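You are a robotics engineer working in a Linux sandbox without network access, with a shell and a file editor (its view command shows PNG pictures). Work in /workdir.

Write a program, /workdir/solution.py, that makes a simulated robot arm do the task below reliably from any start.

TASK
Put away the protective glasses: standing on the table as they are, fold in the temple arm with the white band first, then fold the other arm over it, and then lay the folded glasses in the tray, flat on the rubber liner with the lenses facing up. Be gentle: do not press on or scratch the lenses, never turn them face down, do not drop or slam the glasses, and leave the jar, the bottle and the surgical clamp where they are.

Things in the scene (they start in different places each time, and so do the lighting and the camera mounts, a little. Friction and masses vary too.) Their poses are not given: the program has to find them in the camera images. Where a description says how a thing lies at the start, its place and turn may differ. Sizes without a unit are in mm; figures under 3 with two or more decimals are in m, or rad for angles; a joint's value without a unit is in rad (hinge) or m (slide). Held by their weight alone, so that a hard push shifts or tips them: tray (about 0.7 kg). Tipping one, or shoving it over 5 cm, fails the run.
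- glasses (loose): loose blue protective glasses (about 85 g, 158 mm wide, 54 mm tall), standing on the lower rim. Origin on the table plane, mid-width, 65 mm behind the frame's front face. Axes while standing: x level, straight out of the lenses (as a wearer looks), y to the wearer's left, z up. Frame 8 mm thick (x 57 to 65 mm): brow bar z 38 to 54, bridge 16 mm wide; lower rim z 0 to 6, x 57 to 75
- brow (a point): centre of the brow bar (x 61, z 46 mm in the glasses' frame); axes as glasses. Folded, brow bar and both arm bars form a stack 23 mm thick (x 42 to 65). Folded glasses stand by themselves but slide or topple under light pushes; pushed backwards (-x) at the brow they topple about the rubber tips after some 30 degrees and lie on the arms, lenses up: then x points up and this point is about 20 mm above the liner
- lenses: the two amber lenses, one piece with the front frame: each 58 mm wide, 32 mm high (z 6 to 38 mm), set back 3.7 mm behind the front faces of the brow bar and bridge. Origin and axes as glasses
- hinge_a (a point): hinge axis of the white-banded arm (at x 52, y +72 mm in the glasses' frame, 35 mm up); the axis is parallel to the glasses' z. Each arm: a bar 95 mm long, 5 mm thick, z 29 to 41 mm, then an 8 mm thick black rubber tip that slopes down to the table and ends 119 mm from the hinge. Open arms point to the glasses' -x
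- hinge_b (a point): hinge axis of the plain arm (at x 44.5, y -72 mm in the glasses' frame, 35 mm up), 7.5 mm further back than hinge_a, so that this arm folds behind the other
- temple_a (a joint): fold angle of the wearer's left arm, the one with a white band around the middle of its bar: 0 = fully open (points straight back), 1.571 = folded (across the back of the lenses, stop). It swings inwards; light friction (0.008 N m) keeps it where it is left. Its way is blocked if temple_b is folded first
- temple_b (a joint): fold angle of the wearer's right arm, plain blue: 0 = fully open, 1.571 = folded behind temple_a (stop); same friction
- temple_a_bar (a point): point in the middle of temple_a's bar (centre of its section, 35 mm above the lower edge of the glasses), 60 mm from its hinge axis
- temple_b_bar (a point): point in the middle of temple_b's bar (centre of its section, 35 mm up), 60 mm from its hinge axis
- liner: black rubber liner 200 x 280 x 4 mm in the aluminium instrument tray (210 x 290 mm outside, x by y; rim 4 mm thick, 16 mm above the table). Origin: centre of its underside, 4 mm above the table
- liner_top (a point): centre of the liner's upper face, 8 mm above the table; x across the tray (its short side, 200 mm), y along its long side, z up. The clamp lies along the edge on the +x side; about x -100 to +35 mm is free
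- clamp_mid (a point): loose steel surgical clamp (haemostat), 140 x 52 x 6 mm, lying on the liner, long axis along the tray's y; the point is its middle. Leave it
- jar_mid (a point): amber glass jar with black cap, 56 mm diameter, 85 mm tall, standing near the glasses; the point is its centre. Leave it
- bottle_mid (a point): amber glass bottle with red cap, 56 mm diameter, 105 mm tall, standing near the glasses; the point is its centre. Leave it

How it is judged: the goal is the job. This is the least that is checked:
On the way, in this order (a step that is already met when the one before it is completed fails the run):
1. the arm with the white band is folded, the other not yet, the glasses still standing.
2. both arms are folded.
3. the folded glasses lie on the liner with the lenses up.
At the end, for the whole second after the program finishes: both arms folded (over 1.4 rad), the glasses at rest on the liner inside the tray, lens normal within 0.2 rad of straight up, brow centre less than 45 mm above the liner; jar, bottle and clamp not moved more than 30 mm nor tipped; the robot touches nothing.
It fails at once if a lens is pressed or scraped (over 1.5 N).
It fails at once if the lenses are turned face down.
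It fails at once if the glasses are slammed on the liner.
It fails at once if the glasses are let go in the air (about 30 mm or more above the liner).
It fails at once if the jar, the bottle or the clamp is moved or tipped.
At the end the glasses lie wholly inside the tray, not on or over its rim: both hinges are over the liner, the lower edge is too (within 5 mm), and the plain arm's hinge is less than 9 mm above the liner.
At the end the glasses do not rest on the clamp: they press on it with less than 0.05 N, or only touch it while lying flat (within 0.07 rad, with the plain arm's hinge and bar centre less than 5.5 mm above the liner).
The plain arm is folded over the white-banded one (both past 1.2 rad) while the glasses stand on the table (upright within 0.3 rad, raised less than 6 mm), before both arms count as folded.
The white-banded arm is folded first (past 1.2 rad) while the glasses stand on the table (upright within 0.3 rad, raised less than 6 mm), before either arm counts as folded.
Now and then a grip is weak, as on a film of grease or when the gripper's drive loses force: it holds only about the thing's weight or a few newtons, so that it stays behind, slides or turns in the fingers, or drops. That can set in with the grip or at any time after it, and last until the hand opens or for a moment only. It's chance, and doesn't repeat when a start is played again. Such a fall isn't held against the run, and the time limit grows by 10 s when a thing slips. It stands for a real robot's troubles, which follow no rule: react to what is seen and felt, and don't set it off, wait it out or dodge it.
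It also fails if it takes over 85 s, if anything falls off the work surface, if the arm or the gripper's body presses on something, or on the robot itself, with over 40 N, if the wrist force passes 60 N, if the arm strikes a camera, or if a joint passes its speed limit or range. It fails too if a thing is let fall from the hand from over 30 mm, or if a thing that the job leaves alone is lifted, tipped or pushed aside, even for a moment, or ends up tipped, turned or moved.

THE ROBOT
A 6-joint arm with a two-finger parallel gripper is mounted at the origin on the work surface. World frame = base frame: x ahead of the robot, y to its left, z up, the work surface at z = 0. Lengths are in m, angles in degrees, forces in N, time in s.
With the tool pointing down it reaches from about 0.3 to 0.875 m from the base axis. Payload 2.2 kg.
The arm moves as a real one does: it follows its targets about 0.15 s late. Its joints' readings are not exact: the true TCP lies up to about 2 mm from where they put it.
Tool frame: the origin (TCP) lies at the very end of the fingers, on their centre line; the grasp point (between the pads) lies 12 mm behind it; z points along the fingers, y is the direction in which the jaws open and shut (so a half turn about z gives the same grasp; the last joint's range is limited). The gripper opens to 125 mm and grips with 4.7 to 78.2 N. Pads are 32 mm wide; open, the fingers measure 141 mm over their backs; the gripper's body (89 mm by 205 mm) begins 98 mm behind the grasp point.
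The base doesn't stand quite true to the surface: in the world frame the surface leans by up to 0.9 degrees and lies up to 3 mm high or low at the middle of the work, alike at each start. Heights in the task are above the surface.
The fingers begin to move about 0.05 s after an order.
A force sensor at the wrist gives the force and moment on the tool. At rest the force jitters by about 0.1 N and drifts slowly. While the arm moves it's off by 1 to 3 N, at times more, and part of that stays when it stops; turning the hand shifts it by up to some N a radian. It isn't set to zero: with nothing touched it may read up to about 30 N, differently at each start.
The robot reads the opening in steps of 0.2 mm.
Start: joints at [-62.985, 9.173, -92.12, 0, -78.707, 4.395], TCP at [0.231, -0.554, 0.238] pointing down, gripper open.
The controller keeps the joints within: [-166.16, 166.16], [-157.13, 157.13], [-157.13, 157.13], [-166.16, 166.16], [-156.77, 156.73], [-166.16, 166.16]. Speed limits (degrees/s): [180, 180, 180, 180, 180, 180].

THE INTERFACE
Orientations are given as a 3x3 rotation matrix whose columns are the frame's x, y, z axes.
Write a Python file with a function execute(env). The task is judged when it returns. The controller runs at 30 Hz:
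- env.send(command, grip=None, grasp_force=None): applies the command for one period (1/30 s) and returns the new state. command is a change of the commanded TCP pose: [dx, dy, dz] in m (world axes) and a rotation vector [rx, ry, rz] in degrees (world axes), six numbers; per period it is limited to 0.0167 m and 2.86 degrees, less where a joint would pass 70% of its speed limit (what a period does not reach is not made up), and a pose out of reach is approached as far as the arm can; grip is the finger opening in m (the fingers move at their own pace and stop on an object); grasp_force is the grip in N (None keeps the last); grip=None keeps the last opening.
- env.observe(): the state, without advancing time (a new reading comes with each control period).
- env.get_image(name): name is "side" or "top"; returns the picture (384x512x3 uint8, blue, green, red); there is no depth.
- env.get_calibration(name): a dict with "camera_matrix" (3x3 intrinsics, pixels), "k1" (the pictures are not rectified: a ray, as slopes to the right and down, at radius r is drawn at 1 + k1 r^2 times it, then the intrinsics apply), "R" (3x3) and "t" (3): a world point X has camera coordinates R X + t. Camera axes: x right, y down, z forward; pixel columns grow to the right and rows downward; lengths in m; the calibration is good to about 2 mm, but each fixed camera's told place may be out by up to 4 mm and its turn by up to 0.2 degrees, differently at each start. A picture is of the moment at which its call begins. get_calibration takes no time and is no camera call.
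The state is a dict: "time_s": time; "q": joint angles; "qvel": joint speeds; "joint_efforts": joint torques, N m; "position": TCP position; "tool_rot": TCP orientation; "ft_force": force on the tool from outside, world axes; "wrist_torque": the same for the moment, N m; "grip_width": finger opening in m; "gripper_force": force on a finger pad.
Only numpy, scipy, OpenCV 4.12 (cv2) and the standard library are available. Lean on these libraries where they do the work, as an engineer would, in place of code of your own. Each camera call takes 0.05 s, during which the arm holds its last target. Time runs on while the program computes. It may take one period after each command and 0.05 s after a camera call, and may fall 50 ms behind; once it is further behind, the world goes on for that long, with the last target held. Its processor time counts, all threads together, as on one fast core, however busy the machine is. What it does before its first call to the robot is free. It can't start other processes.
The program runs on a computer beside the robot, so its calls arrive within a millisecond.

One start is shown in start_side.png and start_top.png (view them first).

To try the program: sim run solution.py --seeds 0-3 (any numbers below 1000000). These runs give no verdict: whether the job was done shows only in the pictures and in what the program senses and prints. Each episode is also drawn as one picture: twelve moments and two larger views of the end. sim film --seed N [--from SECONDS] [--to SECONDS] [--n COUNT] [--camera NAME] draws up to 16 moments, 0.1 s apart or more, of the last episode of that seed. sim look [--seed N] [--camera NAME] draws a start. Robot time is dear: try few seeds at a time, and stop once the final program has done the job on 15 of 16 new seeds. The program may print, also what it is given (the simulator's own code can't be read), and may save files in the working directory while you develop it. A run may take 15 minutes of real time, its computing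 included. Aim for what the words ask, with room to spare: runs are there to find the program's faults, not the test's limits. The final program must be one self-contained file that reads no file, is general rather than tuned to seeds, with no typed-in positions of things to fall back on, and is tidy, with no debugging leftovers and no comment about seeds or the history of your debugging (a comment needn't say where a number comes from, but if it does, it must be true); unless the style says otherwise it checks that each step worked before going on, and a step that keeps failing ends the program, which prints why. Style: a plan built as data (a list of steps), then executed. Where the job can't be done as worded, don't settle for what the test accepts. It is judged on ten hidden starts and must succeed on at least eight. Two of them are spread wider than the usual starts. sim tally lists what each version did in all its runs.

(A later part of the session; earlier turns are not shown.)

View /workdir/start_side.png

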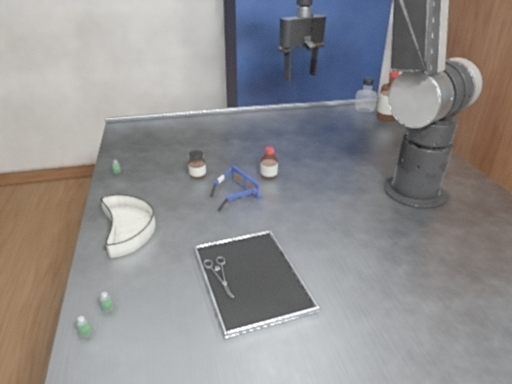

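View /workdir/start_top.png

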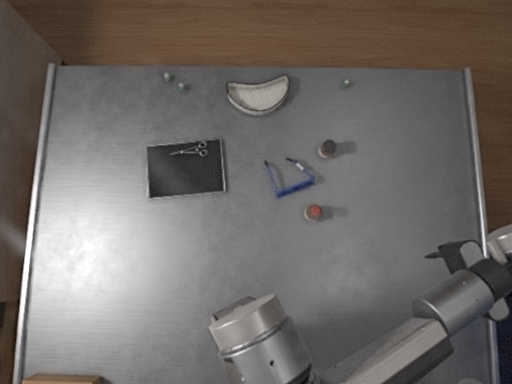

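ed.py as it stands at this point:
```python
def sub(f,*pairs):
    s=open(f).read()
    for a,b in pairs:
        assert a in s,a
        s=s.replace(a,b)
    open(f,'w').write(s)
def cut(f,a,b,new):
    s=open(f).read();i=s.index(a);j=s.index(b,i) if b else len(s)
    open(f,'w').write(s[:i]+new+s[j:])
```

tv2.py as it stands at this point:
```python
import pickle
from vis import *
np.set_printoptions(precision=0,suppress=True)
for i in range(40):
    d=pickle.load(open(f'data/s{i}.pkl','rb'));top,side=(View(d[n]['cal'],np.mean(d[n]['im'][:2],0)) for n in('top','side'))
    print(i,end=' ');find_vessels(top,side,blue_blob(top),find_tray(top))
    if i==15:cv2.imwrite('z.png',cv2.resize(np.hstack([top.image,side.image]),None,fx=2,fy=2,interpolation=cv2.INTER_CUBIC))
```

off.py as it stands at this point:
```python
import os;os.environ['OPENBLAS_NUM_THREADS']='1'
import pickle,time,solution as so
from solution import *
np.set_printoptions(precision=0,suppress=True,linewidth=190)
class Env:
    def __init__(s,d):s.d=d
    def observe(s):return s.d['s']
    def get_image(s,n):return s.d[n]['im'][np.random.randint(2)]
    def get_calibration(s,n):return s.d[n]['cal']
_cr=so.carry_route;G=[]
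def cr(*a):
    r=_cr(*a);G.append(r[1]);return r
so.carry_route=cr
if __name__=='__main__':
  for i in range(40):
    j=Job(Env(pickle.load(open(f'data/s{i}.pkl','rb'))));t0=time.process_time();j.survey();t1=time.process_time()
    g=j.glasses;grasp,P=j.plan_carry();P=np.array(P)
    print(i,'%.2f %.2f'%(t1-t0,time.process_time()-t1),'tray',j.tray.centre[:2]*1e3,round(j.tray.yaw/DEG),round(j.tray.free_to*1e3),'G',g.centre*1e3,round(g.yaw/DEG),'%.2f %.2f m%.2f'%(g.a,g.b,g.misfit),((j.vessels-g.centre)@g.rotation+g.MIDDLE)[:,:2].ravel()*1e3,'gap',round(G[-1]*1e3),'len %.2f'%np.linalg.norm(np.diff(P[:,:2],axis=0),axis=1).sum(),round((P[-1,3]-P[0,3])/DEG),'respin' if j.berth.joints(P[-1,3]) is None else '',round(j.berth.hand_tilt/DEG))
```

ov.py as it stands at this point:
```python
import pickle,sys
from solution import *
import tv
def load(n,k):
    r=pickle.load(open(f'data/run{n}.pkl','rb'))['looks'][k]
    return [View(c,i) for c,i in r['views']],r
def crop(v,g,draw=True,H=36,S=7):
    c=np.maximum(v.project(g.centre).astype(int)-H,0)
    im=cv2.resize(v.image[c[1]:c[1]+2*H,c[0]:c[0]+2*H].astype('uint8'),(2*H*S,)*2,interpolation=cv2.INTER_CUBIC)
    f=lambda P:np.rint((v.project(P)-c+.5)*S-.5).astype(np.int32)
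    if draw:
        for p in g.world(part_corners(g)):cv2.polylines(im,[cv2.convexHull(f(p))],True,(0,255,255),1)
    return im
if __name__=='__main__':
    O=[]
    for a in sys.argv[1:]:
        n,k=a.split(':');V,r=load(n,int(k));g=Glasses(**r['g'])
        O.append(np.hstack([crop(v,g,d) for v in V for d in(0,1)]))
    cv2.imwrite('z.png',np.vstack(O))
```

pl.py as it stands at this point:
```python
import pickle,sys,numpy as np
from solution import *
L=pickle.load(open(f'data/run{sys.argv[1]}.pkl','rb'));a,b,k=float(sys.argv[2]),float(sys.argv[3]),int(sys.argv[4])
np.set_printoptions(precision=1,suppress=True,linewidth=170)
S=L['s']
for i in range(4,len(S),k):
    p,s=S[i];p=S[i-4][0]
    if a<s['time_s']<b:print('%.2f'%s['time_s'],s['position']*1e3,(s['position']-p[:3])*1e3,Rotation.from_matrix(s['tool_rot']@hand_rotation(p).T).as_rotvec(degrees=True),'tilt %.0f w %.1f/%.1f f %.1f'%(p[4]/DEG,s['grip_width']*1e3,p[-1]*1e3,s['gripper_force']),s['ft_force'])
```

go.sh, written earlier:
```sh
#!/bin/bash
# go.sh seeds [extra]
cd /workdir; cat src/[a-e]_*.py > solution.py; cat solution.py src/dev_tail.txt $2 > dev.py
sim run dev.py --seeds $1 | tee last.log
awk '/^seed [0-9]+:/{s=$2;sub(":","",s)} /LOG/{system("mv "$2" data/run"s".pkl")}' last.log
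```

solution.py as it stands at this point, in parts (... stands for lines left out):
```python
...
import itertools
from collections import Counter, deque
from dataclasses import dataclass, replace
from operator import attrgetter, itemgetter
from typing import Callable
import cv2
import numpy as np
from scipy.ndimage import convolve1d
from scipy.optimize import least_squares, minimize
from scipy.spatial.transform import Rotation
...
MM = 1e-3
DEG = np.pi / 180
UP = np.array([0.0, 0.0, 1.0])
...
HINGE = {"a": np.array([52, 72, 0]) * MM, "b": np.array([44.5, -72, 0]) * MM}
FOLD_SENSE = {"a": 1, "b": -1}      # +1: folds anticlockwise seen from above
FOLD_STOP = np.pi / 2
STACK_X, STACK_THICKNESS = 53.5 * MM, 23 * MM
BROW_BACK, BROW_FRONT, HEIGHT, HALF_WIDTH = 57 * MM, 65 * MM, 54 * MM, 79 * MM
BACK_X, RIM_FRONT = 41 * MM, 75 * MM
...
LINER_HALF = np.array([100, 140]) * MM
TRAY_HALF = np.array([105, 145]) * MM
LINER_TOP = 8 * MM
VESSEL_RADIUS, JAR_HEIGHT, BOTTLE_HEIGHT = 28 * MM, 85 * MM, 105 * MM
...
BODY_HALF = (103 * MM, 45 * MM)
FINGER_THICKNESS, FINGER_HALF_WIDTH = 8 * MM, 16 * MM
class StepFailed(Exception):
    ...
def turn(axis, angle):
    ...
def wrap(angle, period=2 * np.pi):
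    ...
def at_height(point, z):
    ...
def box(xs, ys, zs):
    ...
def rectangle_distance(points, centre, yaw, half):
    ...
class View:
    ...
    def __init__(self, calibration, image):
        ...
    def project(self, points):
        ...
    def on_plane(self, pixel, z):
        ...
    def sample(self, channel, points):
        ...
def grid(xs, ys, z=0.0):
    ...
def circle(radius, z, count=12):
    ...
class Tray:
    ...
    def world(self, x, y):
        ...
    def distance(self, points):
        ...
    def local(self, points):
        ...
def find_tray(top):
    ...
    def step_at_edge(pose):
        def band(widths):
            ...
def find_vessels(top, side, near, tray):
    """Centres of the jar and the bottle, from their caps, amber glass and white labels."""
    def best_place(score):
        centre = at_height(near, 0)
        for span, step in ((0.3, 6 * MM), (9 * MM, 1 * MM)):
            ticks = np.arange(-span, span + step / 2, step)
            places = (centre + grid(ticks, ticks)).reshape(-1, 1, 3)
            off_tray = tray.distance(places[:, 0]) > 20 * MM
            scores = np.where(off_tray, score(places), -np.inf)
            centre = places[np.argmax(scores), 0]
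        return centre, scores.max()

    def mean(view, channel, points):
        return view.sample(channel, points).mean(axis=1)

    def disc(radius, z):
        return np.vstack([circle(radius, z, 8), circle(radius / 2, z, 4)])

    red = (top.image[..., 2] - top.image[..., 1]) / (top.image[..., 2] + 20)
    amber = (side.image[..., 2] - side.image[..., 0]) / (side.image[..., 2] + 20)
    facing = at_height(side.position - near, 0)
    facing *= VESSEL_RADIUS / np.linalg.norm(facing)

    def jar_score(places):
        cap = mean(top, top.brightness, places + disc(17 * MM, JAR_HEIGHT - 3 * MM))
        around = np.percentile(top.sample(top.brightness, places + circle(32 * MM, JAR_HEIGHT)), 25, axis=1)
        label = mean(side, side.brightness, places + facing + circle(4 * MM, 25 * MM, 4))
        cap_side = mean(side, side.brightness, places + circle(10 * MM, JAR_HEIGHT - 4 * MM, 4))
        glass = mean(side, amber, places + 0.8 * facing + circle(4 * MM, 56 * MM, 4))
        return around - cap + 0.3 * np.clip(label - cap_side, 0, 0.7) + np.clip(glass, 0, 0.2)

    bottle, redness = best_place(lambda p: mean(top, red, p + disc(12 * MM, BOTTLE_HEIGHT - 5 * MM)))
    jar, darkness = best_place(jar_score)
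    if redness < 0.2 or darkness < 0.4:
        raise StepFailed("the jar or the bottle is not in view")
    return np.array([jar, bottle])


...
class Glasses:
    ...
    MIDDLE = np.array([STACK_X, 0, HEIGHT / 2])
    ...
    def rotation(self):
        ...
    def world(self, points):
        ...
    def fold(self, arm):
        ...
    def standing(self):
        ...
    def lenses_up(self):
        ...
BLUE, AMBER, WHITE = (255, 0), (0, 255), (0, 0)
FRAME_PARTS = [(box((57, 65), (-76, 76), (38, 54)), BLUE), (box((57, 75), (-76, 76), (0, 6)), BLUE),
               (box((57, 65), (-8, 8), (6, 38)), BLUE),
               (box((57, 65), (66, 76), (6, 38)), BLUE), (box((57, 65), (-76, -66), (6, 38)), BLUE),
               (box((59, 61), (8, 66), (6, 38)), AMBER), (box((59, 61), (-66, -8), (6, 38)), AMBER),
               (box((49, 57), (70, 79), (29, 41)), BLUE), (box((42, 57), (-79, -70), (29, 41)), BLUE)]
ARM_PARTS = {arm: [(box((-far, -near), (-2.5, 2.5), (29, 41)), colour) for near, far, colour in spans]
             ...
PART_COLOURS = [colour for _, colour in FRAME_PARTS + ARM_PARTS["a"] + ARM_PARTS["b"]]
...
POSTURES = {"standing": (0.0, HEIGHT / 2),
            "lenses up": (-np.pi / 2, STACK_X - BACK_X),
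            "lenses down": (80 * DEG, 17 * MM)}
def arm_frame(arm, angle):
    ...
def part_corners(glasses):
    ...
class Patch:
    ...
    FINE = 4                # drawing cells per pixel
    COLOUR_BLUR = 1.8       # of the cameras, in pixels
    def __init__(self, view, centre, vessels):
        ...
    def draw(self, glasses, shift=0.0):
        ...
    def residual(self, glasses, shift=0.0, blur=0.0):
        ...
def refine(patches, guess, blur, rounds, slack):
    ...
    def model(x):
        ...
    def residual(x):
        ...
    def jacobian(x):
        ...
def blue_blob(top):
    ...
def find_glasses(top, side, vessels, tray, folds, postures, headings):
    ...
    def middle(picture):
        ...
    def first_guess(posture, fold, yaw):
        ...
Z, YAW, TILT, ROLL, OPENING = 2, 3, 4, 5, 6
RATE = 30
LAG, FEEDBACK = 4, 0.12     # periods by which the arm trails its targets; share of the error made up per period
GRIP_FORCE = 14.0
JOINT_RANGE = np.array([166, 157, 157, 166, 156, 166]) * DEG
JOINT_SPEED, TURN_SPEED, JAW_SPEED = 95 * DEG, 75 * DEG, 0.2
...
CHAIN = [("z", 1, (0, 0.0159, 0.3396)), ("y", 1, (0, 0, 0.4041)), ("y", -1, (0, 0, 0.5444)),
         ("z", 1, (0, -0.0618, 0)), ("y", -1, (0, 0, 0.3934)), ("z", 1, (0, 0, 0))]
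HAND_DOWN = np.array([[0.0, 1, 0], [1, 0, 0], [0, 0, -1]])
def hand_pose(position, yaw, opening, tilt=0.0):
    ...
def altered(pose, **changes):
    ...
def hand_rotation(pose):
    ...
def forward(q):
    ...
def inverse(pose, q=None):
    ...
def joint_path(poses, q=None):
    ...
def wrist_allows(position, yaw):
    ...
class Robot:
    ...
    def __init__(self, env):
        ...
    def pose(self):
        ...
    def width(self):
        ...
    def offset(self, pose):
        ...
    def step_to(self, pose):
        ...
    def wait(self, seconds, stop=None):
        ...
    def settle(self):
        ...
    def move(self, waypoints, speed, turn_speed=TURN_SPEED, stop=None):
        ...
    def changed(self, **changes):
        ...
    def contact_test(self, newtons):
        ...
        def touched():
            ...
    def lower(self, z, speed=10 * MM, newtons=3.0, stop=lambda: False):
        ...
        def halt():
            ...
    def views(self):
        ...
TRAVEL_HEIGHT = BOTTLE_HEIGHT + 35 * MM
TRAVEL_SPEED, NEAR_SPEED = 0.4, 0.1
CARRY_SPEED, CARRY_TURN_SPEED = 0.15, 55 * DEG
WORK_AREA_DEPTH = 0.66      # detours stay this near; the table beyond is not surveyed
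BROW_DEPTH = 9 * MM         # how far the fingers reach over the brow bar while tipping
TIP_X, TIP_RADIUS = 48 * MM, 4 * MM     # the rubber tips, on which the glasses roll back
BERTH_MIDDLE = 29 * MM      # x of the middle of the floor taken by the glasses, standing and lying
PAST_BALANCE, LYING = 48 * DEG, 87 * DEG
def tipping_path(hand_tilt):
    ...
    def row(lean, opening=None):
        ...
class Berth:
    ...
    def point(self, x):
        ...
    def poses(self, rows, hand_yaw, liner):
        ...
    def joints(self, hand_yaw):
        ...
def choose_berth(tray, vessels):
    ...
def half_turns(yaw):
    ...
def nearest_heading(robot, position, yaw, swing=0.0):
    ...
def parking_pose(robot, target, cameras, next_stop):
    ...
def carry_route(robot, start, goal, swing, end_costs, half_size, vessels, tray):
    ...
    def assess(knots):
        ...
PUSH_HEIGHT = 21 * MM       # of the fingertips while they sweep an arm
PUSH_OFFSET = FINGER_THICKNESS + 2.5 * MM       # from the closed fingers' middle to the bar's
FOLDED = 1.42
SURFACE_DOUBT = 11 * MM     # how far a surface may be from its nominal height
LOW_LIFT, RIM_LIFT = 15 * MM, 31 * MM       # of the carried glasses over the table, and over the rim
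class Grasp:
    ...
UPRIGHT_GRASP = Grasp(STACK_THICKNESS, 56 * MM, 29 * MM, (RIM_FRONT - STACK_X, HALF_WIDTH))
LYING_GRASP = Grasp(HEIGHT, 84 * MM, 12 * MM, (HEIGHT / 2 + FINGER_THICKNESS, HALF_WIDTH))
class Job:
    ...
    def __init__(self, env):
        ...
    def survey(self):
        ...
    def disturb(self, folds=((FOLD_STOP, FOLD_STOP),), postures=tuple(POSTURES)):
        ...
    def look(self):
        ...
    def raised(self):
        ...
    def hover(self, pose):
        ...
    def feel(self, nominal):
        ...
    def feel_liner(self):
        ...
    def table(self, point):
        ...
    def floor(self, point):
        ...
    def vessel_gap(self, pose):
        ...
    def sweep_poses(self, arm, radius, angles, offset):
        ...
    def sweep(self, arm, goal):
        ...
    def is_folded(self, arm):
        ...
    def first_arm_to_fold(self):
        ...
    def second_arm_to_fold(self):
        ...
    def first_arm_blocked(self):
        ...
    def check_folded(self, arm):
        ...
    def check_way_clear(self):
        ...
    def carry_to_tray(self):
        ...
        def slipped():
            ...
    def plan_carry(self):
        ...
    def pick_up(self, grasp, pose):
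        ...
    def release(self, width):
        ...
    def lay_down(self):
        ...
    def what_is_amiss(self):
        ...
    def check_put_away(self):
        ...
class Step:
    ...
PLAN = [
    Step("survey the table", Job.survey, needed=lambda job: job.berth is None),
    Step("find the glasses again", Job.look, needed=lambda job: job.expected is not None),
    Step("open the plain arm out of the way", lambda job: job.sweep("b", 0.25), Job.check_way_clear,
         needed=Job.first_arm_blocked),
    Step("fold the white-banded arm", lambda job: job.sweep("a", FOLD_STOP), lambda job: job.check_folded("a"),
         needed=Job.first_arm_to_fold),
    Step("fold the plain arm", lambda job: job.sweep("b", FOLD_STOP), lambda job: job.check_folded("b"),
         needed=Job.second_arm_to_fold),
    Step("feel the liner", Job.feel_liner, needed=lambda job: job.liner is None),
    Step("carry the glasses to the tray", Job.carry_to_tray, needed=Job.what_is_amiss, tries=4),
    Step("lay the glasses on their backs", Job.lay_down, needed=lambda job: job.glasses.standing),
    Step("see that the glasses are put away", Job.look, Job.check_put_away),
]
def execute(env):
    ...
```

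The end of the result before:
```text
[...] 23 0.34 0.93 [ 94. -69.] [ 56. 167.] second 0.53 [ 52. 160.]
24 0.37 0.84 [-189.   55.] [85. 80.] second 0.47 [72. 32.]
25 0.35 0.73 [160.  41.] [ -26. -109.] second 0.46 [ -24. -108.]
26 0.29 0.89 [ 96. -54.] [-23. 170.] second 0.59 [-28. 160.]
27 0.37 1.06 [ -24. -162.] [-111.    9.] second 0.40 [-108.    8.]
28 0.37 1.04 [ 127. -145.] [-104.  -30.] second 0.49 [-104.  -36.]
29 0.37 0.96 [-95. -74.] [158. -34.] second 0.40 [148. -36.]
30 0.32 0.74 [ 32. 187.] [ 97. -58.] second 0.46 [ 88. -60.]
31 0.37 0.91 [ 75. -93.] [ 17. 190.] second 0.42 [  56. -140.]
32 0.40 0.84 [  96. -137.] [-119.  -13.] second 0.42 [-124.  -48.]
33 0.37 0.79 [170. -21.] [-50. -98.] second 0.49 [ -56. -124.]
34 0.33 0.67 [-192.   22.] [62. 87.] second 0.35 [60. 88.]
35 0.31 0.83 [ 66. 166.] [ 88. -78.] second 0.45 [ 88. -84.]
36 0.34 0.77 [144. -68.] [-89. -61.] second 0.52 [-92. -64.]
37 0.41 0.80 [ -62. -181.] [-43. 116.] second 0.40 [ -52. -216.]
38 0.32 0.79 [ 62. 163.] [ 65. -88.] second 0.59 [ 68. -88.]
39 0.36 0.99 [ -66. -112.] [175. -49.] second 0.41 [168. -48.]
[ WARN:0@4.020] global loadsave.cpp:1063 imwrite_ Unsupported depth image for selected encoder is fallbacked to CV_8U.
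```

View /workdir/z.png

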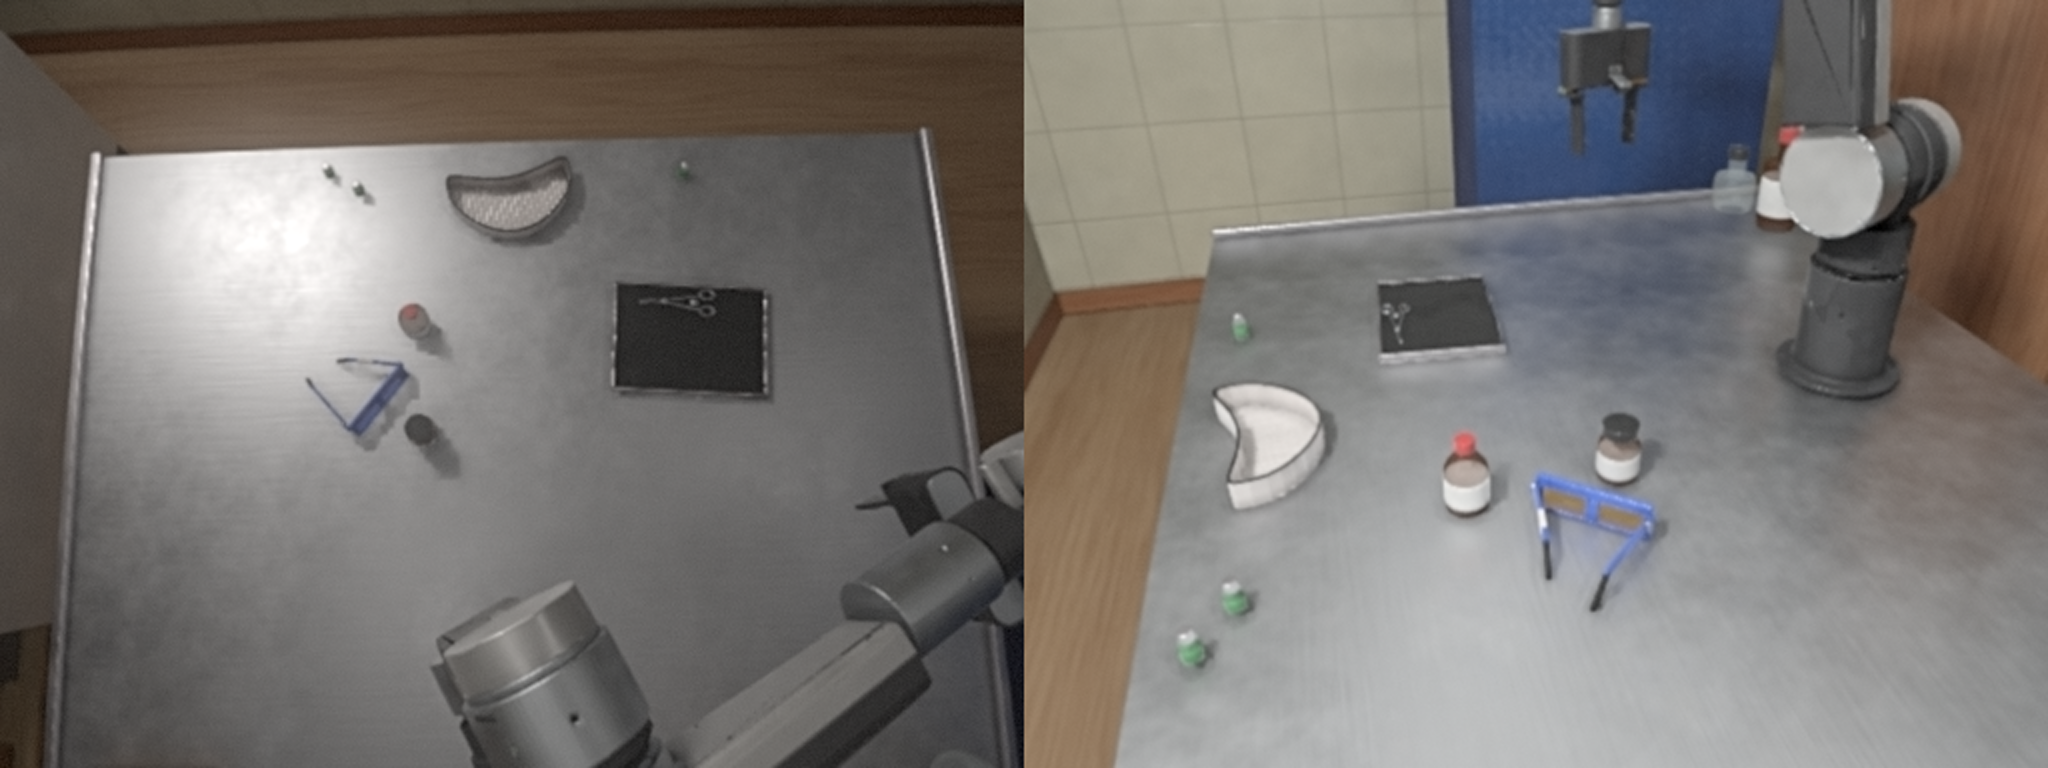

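```bash
cd /workdir; python3 - <<'E'
from ed import *
sub('src/b_vision.py',
("    red = (top.image[..., 2] - top.image[..., 1]) / (top.image[..., 2] + 20)\n    amber = (side.image[..., 2] - side.image[..., 0]) / (side.image[..., 2] + 20)\n",
"""    def red_over(view, channel):
        return (view.image[..., 2] - view.image[..., channel]) / (view.image[..., 2] + 20)

    red_top, red_side, amber = red_over(top, 1), red_over(side, 1), red_over(side, 0)
"""),
("    def jar_score(places):\n","""    def bottle_score(places):
        cap = mean(top, red_top, places + disc(12 * MM, BOTTLE_HEIGHT - 5 * MM))
        around = mean(top, red_top, places + circle(45 * MM, BOTTLE_HEIGHT))
        return cap - around + 0.5 * mean(side, red_side, places + disc(8 * MM, BOTTLE_HEIGHT - 8 * MM))

    def jar_score(places):
"""),
("        return around - cap + 0.3 * np.clip(label - cap_side, 0, 0.7) + np.clip(glass, 0, 0.2)\n",
"""        apart = np.linalg.norm(places[:, 0] - bottle, axis=1) > 2 * VESSEL_RADIUS
        return apart * (around - cap + 0.3 * np.clip(label - cap_side, 0, 0.7) + np.clip(glass, 0, 0.2))
"""),
("best_place(lambda p: mean(top, red, p + disc(12 * MM, BOTTLE_HEIGHT - 5 * MM)))","best_place(bottle_score)"),("darkness < 0.4","darkness < 0.35"),("redness < 0.2","redness < 0.15"))
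E
cat src/[a-e]_*.py > solution.py; tail -6 vis.py | grep -A9 "def S2" > s2.txt
sed 's/    if redness < 0.15 or darkness < 0.35:/    print("%.2f %.2f"%(redness,darkness),end=" ");S2(jar_score,jar,near,tray);S2(bottle_score,bottle,near,tray);print()\n    if 0:/' solution.py > vis.py; sed "s/,(P\[s.argmax.*/,end=' ')/" s2.txt >> vis.py; python3 tv2.py 2>/dev/null| paste - - -; python3 off.py | tail -25
```

```text
0 0.57 1.01 second 0.43 second 0.09 	1 0.57 0.93 second 0.43 second 0.11 	2 0.58 0.96 second 0.36 second 0.10 
3 0.52 0.86 second 0.40 second 0.15 	4 0.53 0.83 second 0.40 second 0.06 	5 0.52 0.96 second 0.29 second 0.12 
6 0.53 0.86 second 0.27 second 0.08 	7 0.56 0.91 second 0.42 second 0.11 	8 0.55 1.06 second 0.30 second 0.10 
9 0.51 1.04 second 0.29 second 0.14 	10 0.49 0.81 second 0.38 second 0.08 	11 0.48 0.84 second 0.36 second 0.09 
12 0.52 1.14 second 0.49 second 0.15 	13 0.57 0.88 second 0.39 second 0.13 	14 0.58 0.94 second 0.37 second 0.16 
15 0.40 0.77 second 0.28 second 0.07 	16 0.58 0.99 second 0.42 second 0.18 	17 0.56 0.84 second 0.38 second 0.13 
18 0.55 0.99 second 0.31 second 0.17 	19 0.54 0.95 second 0.44 second 0.11 	20 0.46 0.87 second 0.41 second 0.16 
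21 0.46 0.77 second 0.37 second 0.10 	22 0.55 0.92 second 0.29 second 0.06 	23 0.52 0.93 second 0.44 second 0.07 
24 0.53 0.84 second 0.38 second 0.12 	25 0.53 0.73 second 0.24 second 0.12 	26 0.50 0.89 second 0.51 second 0.09 
27 0.57 1.06 second 0.29 second 0.13 	28 0.55 1.04 second 0.31 second 0.11 	29 0.57 0.96 second 0.33 second 0.07 
30 0.49 0.74 second 0.23 second 0.11 	31 0.53 0.91 second 0.42 second 0.14 	32 0.54 0.84 second 0.38 second 0.17 
33 0.52 0.79 second 0.31 second 0.17 	34 0.49 0.67 second 0.26 second 0.07 	35 0.50 0.83 second 0.39 second 0.16 
36 0.56 0.77 second 0.41 second 0.10 	37 0.59 0.80 second 0.40 second 0.13 	38 0.53 0.79 second 0.29 second 0.10 
39 0.52 0.99 second 0.35 second 0.11 		
15 0.73 0.07 tray [ 614. -329.] -4 35 G [515. 264.  23.] 231 0.56 0.17 m0.06 [169.   5.  27. 154.] gap 36 len 0.60 -55  35
16 0.62 0.06 tray [647. 258.] 10 35 G [ 582. -123.   25.] 227 0.18 0.20 m0.08 [  7. 157. 165. -15.] gap 54 len 0.37 -37  30
17 0.68 0.04 tray [ 597. -290.] 3 35 G [550. 154.  28.] 291 0.30 0.18 m0.09 [ 27. 161. 174. -49.] gap 36 len 0.57 -108  35
18 0.63 0.07 tray [540. 224.] 2 35 G [ 606. -260.   26.] 1 0.39 0.26 m0.04 [169.  14.  21. 165.] gap 35 len 0.59 181  35
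19 0.59 0.04 tray [565. 280.] 1 35 G [ 530. -145.   31.] 281 0.08 0.27 m0.07 [165.  11.  -4. 160.] gap 41 len 0.42 -100  35
20 0.58 0.07 tray [461. 259.] 14 35 G [ 440. -339.   26.] 307 0.34 0.21 m0.08 [-50. 155. 157. -17.] gap 37 len 0.62 -113  35
21 0.79 0.07 tray [ 605. -218.] -11 35 G [462. 384.  27.] 218 0.41 0.14 m0.06 [-32. 164. 163.  45.] gap 36 len 0.60 -49  35
22 0.63 0.06 tray [428. 262.] 10 35 G [ 580. -183.   29.] 346 0.11 0.03 m0.06 [163. -16. -21. 160.] gap 36 len 0.54 204  35
23 0.65 0.07 tray [ 606. -242.] -8 35 G [524. 134.  25.] 319 0.43 0.18 m0.07 [172.   4. -12. 156.] gap 43 len 0.41 -147  35
24 0.59 0.06 tray [473. 325.] -12 35 G [ 626. -130.   30.] 45 0.29 0.25 m0.06 [-48. 168. 166.  -9.] gap 37 len 0.53 123  35
25 0.59 0.04 tray [ 475. -342.] 8 35 G [538. 143.  23.] 266 0.07 0.25 m0.04 [ 14. 152. 175. -23.] gap 35 len 0.60 102 respin 35
26 0.66 0.06 tray [ 449. -215.] -10 35 G [504. 239.  24.] -18 0.58 0.24 m0.07 [167. -22. -11. 152.] gap 57 len 0.46 188  35
27 0.60 0.06 tray [502. 232.] -8 35 G [531. -36.  25.] 160 0.49 0.03 m0.06 [ 21. 159. 165.  27.] gap 36 len 0.29 12  35
28 0.68 0.06 tray [ 496. -153.] 13 35 G [438. 280.  20.] 190 0.22 0.08 m0.06 [-37. 165. 169.   9.] gap 49 len 0.45 3  35
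29 0.66 0.06 tray [ 455. -308.] -3 35 G [524. 279.  20.] 243 0.22 0.15 m0.05 [172. -46.  18. 158.] gap 37 len 0.62 -66  35
30 0.68 0.07 tray [ 547. -279.] -11 35 G [496. 181.  22.] 324 0.38 0.01 m0.08 [-28. 155. 173.   0.] gap 35 len 0.46 -155  35
31 0.59 0.06 tray [598. 263.] -9 35 G [ 532. -376.   36.] 329 0.30 0.25 m0.08 [168. -53. -29. 158.] gap 36 len 0.74 202  35
32 0.54 0.06 tray [470. 215.] 5 35 G [ 472. -263.   28.] 205 0.56 -0.01 m0.03 [ 23. 157. 164. -46.] gap 51 len 0.48 -20  35
33 0.57 0.04 tray [602. 319.] 1 35 G [ 462. -261.   27.] 239 0.06 0.31 m0.06 [-19. 149. 160.   2.] gap 57 len 0.58 -57  35
34 0.68 0.06 tray [ 418. -197.] 11 35 G [463. 378.  21.] 56 0.19 0.22 m0.06 [-37. 162. 159. -11.] gap 56 len 0.60 135  35
35 0.62 0.06 tray [423. 283.] 12 35 G [ 627. -180.   27.] 312 0.09 0.13 m0.06 [-25. 156. 170.   8.] gap 35 len 0.52 -120  35
36 0.64 0.06 tray [ 447. -258.] 11 35 G [496. 291.  24.] 230 0.40 -0.01 m0.05 [ 21. 159. 170. -24.] gap 37 len 0.58 -39  35
37 0.58 0.07 tray [457. 215.] -12 34 G [ 555. -297.   33.] 130 0.37 0.15 m0.06 [-45. 161. 172. -42.] gap 36 len 0.74 38  35
38 0.75 0.04 tray [ 519. -210.] 0 35 G [561. 313.  27.] 320 0.38 0.22 m0.10 [  8. 159. 169. -34.] gap 38 len 0.55 -140  35
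39 0.56 0.06 tray [506. 262.] -8 35 G [ 608. -149.   29.] 226 0.16 0.08 m0.04 [182.  24. -31. 154.] gap 70 len 0.45 -54  35
```

```bash
cd /workdir; cat > src/slip.txt <<'E'

_st=Robot.step_to;_F=dict(n=None)
class _E:
    def __init__(s,env):s.e=env
    def __getattr__(s,k):return getattr(s.e,k)
    def send(s,c,grip=None,grasp_force=None):
        st=s.e.observe();j=_J[0]
        if _F['n'] is None and grip==0 and .019<st['grip_width']<.025 and st['gripper_force']>10 and TRIG(j,st):_F['n']=7;print('   INJECT',st['time_s'])
        if _F['n']:_F['n']-=1;grip=.0235
        return s.e.send(c,grip=grip,grasp_force=grasp_force)
_ji=Job.__init__
def ji(self,env):_J.append(self);_ji(self,_E(env))
Job.__init__=ji
E
(cat src/slip.txt; echo "TRIG=lambda j,s:j.tray.distance(s['position'])<.2 and np.linalg.norm(s['position'][:2]-j.glasses.centre[:2])>.06") > src/tA.txt
(cat src/slip.txt; echo "TRIG=lambda j,s:j.tray.distance(s['position'])<.04") > src/tB.txt
cat > src/tD.txt <<'E'

def topple(j):
    g=j.glasses;y=nearest_heading(j.robot,g.centre,g.yaw);P=lambda x:hand_pose(at_height(g.world([x,0,0]),j.table(g.centre)+.045),y,0)
    j.hover(P(.085));j.disturb();j.robot.move([P(.03)],.05);j.look();_J.append(1)
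PLAN.insert(6,Step('TOPPLE',topple,needed=lambda j:not _J))
E
cat > src/tE.txt <<'E'

def pre(j):
    j.sweep('b',.8);j.look();_J.append(1)
PLAN.insert(1,Step('PRE',pre,needed=lambda j:not _J))
E
./go.sh 25 src/tA.txt; ./go.sh 13 src/tB.txt; ./go.sh 10 src/tD.txt; ./go.sh 19 src/tE.txt
```

```text
seed 25: ran (60.26 s, 1.36 s of it while the program computed)
  peaks (forces smoothed over 0.04 s; joint_speed as a share of its limit): {'wrist_N': 10.14, 'joint_speed': 0.52}
  printed:
       see [537.6 143.4  23.4] ypr [266.3  -0.1   0.3] ab 0.07 0.25 mis 0.04 tray [133. 471.] ves [-40. 152. 122. -23.]
      0.7 s  done: survey the table
       touch t=11.1 [537. 169.] -1.0 aim -11.0
       see [535.6 142.7  24.3] ypr [267.7  -0.1   0.4] ab 1.58 0.24 mis 0.04 tray [131. 471.] ves [-37. 155. 120. -24.]
     13.1 s  done: fold the white-banded arm
       see [536.  143.5  25. ] ypr [267.7   0.1   0.1] ab 1.59 1.59 mis 0.06 tray [131. 472.] ves [-36. 154. 121. -24.]
     22.1 s  done: fold the plain arm
       touch t=25.7 [ 452. -345.] 12.2 aim -3.0
     25.7 s  done: feel the liner
       route [[0.54, 0.14, -1.61], [0.35, 0.05, -0.81], [0.43, -0.21, -0.34], [0.47, -0.34, 0.15]] gap 35
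       grip t=31.2 22.1 14.0 berth 8 35
       INJECT 33.9333
       touch t=35.1 [392. -79.] 52.6 aim 44.7
     35.9 s  failed to carry the glasses to the tray: the glasses slipped in the fingers
       see [384.5 -50.2  24.2] ypr [326.9  -1.   -1.3] ab 1.65 1.58 mis 0.08 tray [-47. 302.] ves [135. 355.  62. 128.]
     37.7 s  done: find the glasses again
       route [[0.38, -0.05, -3.72], [0.39, -0.08, -3.65], [0.43, -0.2, -3.36], [0.47, -0.34, -3.0]] gap 36
       grip t=44.0 22.1 14.0 berth 8 35
       touch t=48.7 [ 467. -343.] 42.6 aim 41.7
     49.5 s  done: carry the glasses to the tray
     57.1 s  done: lay the glasses on their backs
       see [ 430.1 -348.    22.8] ypr [374.2 -91.1   0.4] ab 1.57 1.57 mis 0.09 tray [-45.   1.] ves [382. 441. 165. 341.]
     58.9 s  done: see that the glasses are put away
    LOG /workdir/data/r1799221954_31000.pkl
seed 25 drawn, picture: /workdir/pics/film_55_25.png
1 run
seed 13: ran (46.92 s, 1.48 s of it while the program computed)
  peaks (forces smoothed over 0.04 s; joint_speed as a share of its limit): {'wrist_N': 12.05, 'joint_speed': 0.44}
  printed:
       see [475.1 -84.1  32.1] ypr [145.7   0.3   0.2] ab 0.43 0.35 mis 0.06 tray [  72. -273.] ves [-63. 164. 109.  29.]
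      0.7 s  done: survey the table
       touch t=9.4 [498. -97.] 1.6 aim -11.0
       see [472.4 -81.1  30.9] ypr [147.1   0.2  -0.2] ab 1.59 0.35 mis 0.08 tray [  69. -271.] ves [-63. 166. 106.  28.]
     11.4 s  done: fold the white-banded arm
       see [470.3 -79.3  29. ] ypr [148.   -0.   -0.1] ab 1.56 1.58 mis 0.06 tray [  66. -270.] ves [-63. 167. 104.  27.]
     20.1 s  done: fold the plain arm
       touch t=24.0 [433. 209.] 5.5 aim -3.0
     24.0 s  done: feel the liner
       route [[0.47, -0.08, -0.56], [0.46, 0.02, 0.0], [0.42, 0.2, -0.31], [0.42, 0.21, -0.25]] gap 36
       grip t=29.2 22.3 14.0 berth 166 35
       INJECT 30.9583
       touch t=31.9 [446.  83.] 58.0 aim 50.2
     32.7 s  failed to carry the glasses to the tray: the glasses slipped in the fingers
       see [477.9  42.1  25.6] ypr [189.1 -65.8  -2.1] ab 1.57 1.58 mis 0.04 tray [  43. -150.] ves [ 89. 287. 122.  71.]
     34.5 s  done: find the glasses again
       route [[0.48, 0.04, 0.16], [0.47, 0.06, 0.12], [0.46, 0.14, -0.05], [0.44, 0.21, -0.25]] gap 54
       grip t=38.7 54.8 13.8 berth 166 35
     43.7 s  done: carry the glasses to the tray
       see [454.1 206.3  24.1] ypr [167.9 -88.5   1.5] ab 1.57 1.57 mis 0.03 tray [-21.   3.] ves [-78. 455.  31. 266.]
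     45.6 s  done: see that the glasses are put away
    LOG /workdir/data/r1799222006_32361.pkl
seed 13 drawn, picture: /workdir/pics/film_56_13.png
1 run
seed 10: ran (33.22 s, 1.16 s of it while the program computed)
  peaks (forces smoothed over 0.04 s; joint_speed as a share of its limit): {'wrist_N': 4.53, 'joint_speed': 0.49}
  printed:
       see [526.3 218.5  21.2] ypr [271.9   0.    0. ] ab 0.54 0.10 mis 0.06 tray [ 49. 571.] ves [122. -43. -43. 160.]
      0.8 s  done: survey the table
       touch t=10.7 [523. 244.] -1.9 aim -11.0
       see [525.1 219.4  21.9] ypr [272.6  -0.1   0.4] ab 1.59 0.10 mis 0.05 tray [ 48. 572.] ves [123. -44. -40. 162.]
     12.7 s  done: fold the white-banded arm
       see [525.8 219.7  22.1] ypr [273.3   0.1   0.3] ab 1.60 1.56 mis 0.07 tray [ 49. 572.] ves [122. -46. -38. 162.]
     22.1 s  done: fold the plain arm
       touch t=25.3 [ 553. -356.] 13.3 aim -3.0
     25.3 s  done: feel the liner
       see [518.9 269.7  11.4] ypr [ 277.2 -135.7   -0.3] ab 1.57 1.57 mis 0.03 tray [ 51. 622.] ves [169. -54.  24. 164.]
     31.9 s  done: TOPPLE
     31.9 s  failed to carry the glasses to the tray: the glasses neither stand nor lie lenses up, so they cannot be grasped safely
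     31.9 s  failed to carry the glasses to the tray: the glasses neither stand nor lie lenses up, so they cannot be grasped safely
     31.9 s  failed to carry the glasses to the tray: the glasses neither stand nor lie lenses up, so they cannot be grasped safely
     31.9 s  failed to carry the glasses to the tray: the glasses neither stand nor lie lenses up, so they cannot be grasped safely
    Giving up after 4 tries to carry the glasses to the tray.
    LOG /workdir/data/r1799222039_1318.pkl
seed 10 drawn, picture: /workdir/pics/film_57_10.png
1 run
seed 19: ran (62.72 s, 1.62 s of it while the program computed)
  peaks (forces smoothed over 0.04 s; joint_speed as a share of its limit): {'wrist_N': 10.34, 'joint_speed': 0.44}
  printed:
       see [ 530.1 -145.    30.7] ypr [281.3  -0.8   0.2] ab 0.08 0.27 mis 0.07 tray [ -44. -424.] ves [112.  11. -57. 160.]
      0.7 s  done: survey the table
       touch t=8.7 [480. -75.] 1.1 aim -11.0
       see [ 531.3 -143.2   31. ] ypr [280.6  -0.8   0.3] ab 0.08 0.82 mis 0.08 tray [ -43. -422.] ves [113.  11. -58. 158.]
     10.7 s  done: PRE
       see [ 531.  -143.5   31. ] ypr [280.4  -0.9   0.1] ab 0.07 0.28 mis 0.09 tray [ -43. -423.] ves [113.  12. -58. 158.]
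     18.1 s  done: open the plain arm out of the way
       see [ 530.6 -143.9   31.2] ypr [279.9  -0.6   0.3] ab 1.59 0.27 mis 0.08 tray [ -44. -423.] ves [113.  13. -60. 158.]
     26.6 s  done: fold the white-banded arm
       see [ 532.4 -144.5   30.3] ypr [278.6   0.    0.1] ab 1.64 1.55 mis 0.07 tray [ -42. -424.] ves [111.  14. -64. 155.]
     35.6 s  done: fold the plain arm
       touch t=39.8 [523. 279.] 5.7 aim -3.0
     39.8 s  done: feel the liner
       route [[0.53, -0.14, -1.42], [0.53, -0.1, -1.59], [0.52, 0.07, -2.27], [0.51, 0.28, -3.12]] gap 39
       grip t=45.2 22.1 13.6 berth 181 35
     51.6 s  done: carry the glasses to the tray
     59.2 s  done: lay the glasses on their backs
       see [544.1 287.1  21.1] ypr [184.1 -89.7   1.7] ab 1.57 1.57 mis 0.03 tray [-21.   8.] ves [  20.  540. -107.  353.]
     61.4 s  done: see that the glasses are put away
    LOG /workdir/data/r1799222104_2453.pkl
seed 19 drawn, picture: /workdir/pics/film_58_19.png
1 run
```

```bash
cd /workdir; python3 ov.py 10:-1 13:-2 25:3; sim film --seed 13 --from 30.6 --to 33.6 --n 16 --camera side; python3 pl.py 13 30.8 32.9 2
```

View /workdir/z.png

```text
picture: /workdir/pics/part_1_13.png
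30.86 [462.8   0.2  60.3] [-0.4 -0.2  0. ] [ 0.   0.  -0.4] tilt 0 w 22.3/0.0 f 14.0 [ 2.9 13.7  2.2]
30.93 [461.8  10.2  60.2] [-0.3 -0.1  0. ] [ 0.   0.  -0.6] tilt 0 w 22.3/0.0 f 14.0 [ 3.1 15.1  2.6]
30.99 [460.7  20.2  60. ] [-0.3 -0.  -0. ] [ 0.  -0.  -0.8] tilt 0 w 22.3/0.0 f 14.0 [ 3.9 14.5  2.7]
31.06 [459.   30.1  59.9] [-0.2  0.1 -0. ] [-0.  -0.  -0.7] tilt 0 w 23.0/0.0 f 0.0 [ 3.2 13.8  4.4]
31.12 [457.2  39.9  59.9] [0.1 0.1 0.2] [-0.  -0.  -0.2] tilt 0 w 23.4/0.0 f 0.0 [ 2.9 14.8  4.6]
31.19 [455.2  49.6  59.9] [0.5 0.1 0.2] [-0.  -0.1  0.4] tilt 0 w 23.4/0.0 f 0.1 [ 4.  13.4  3.6]
31.26 [452.9  59.3  59.8] [0.5 0.1 0.3] [-0.  -0.   0.7] tilt 0 w 22.5/0.0 f 0.0 [ 3.7 14.7  4.1]
31.32 [450.3  69.   59.6] [0.4 0.1 0.2] [-0.  -0.   0.8] tilt 0 w 10.4/0.0 f 0.1 [ 3.4 15.7  4.8]
31.39 [448.3  77.   59.8] [ 0.8 -1.7  0.5] [-0.1 -0.   1.1] tilt 0 w 7.9/0.0 f 14.0 [ 2.1 14.4  6.4]
31.46 [447.5  81.4  59.9] [ 1.2 -2.1  0.7] [-0.1 -0.1  1.1] tilt 0 w 7.9/0.0 f 14.0 [ 3.4 13.9  6.4]
31.52 [447.2  83.2  59.6] [ 0.8 -0.3  0.4] [-0.1 -0.1  0.6] tilt 0 w 7.9/0.0 f 14.0 [ 3.6 13.4  6.1]
31.59 [447.1  83.9  59.3] [0.8 0.4 0.1] [-0.  -0.1  0.3] tilt 0 w 7.9/0.0 f 14.0 [ 4.3 13.3  6.6]
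31.66 [447.1  84.1  59.1] [ 0.8  0.7 -0.1] [-0.  -0.2 -0. ] tilt 0 w 7.9/0.0 f 14.0 [ 4.5 13.2  7.3]
31.73 [447.2  84.2  59. ] [ 0.8  0.7 -0.1] [-0.  -0.2 -0.2] tilt 0 w 7.9/0.0 f 14.0 [ 4.6 13.8  8.3]
31.79 [447.2  84.6  58.7] [0.9 1.1 0. ] [ 0.  -0.2 -0.2] tilt 0 w 7.9/0.0 f 14.0 [ 5.1 14.6  8.9]
31.86 [447.3  85.3  58. ] [1.  1.8 0.1] [ 0.1 -0.2 -0.3] tilt 0 w 7.9/0.0 f 14.0 [ 4.8 15.9 11.1]
31.93 [447.3  85.7  57.3] [0.9 2.2 0.5] [ 0.1 -0.2 -0.3] tilt 0 w 7.9/0.0 f 14.0 [ 5.3 17.3 11.3]
31.99 [444.4  84.6  55.9] [-2.   1.2  0.3] [ 0.1  0.2 -0.3] tilt 0 w 14.0/0.0 f 0.0 [ 2.5 14.3  3.9]
32.06 [442.1  84.   55.1] [-4.2  0.5 -3.4] [-0.   0.4 -0.2] tilt 0 w 22.5/25.3 f 0.1 [ 2.2 14.1  3.3]
32.12 [443.2  83.9  55.7] [-3.1  0.4 -2.8] [ 0.   0.3 -0.1] tilt 0 w 24.6/25.3 f 0.0 [ 4.4 15.1  4.7]
32.19 [442.6  83.4  55.4] [-3.8 -0.1 -3.1] [-0.   0.4 -0.1] tilt 0 w 25.0/25.3 f 0.0 [ 3.1 14.4  4. ]
32.26 [442.5  82.6  55.5] [-3.8 -0.8 -3. ] [-0.1  0.4 -0.1] tilt 0 w 25.2/25.3 f 0.0 [ 2.7 14.   3.9]
32.33 [444.3  82.6  56.9] [-2.  -0.9 -1.6] [-0.1  0.2 -0. ] tilt 0 w 25.4/25.3 f 0.0 [ 3.8 14.6  3.8]
32.39 [446.   82.7  58.3] [-0.3 -0.8 -0.2] [-0.1  0.1  0. ] tilt 0 w 26.6/25.3 f 0.3 [ 3.8 14.6  3.9]
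32.46 [447.   82.8  59.2] [ 0.6 -0.7  0.6] [-0. -0.  0.] tilt 0 w 29.7/26.5 f 0.4 [ 3.2 14.3  3.6]
32.52 [447.4  82.9  59.6] [ 1.1 -0.6  1.1] [-0.  -0.1  0. ] tilt 0 w 33.9/30.0 f 0.4 [ 3.1 14.5  4.4]
32.59 [447.6  82.9  59.8] [ 1.2 -0.5  1.3] [-0.  -0.1  0. ] tilt 0 w 37.6/34.8 f 0.4 [ 3.1 14.6  4. ]
32.66 [447.5  82.9  59.8] [ 1.2 -0.5  1.2] [-0.  -0.1  0. ] tilt 0 w 39.4/38.6 f 0.4 [ 2.9 14.4  3.6]
32.73 [447.5  82.9  59.8] [ 1.2 -0.6  1.2] [-0.  -0.1  0. ] tilt 0 w 40.0/40.1 f 0.4 [ 2.8 14.3  3.9]
32.79 [447.6  82.9  59.8] [ 1.2 -0.5  1.3] [-0.  -0.1  0. ] tilt 0 w 40.2/40.3 f 0.4 [ 3.  14.3  3.8]
32.86 [447.4  82.9  60.4] [ 1.1 -0.6  1.3] [-0.  -0.1 -0. ] tilt 0 w 40.2/40.3 f 0.1 [ 4.  14.6  2.9]
```

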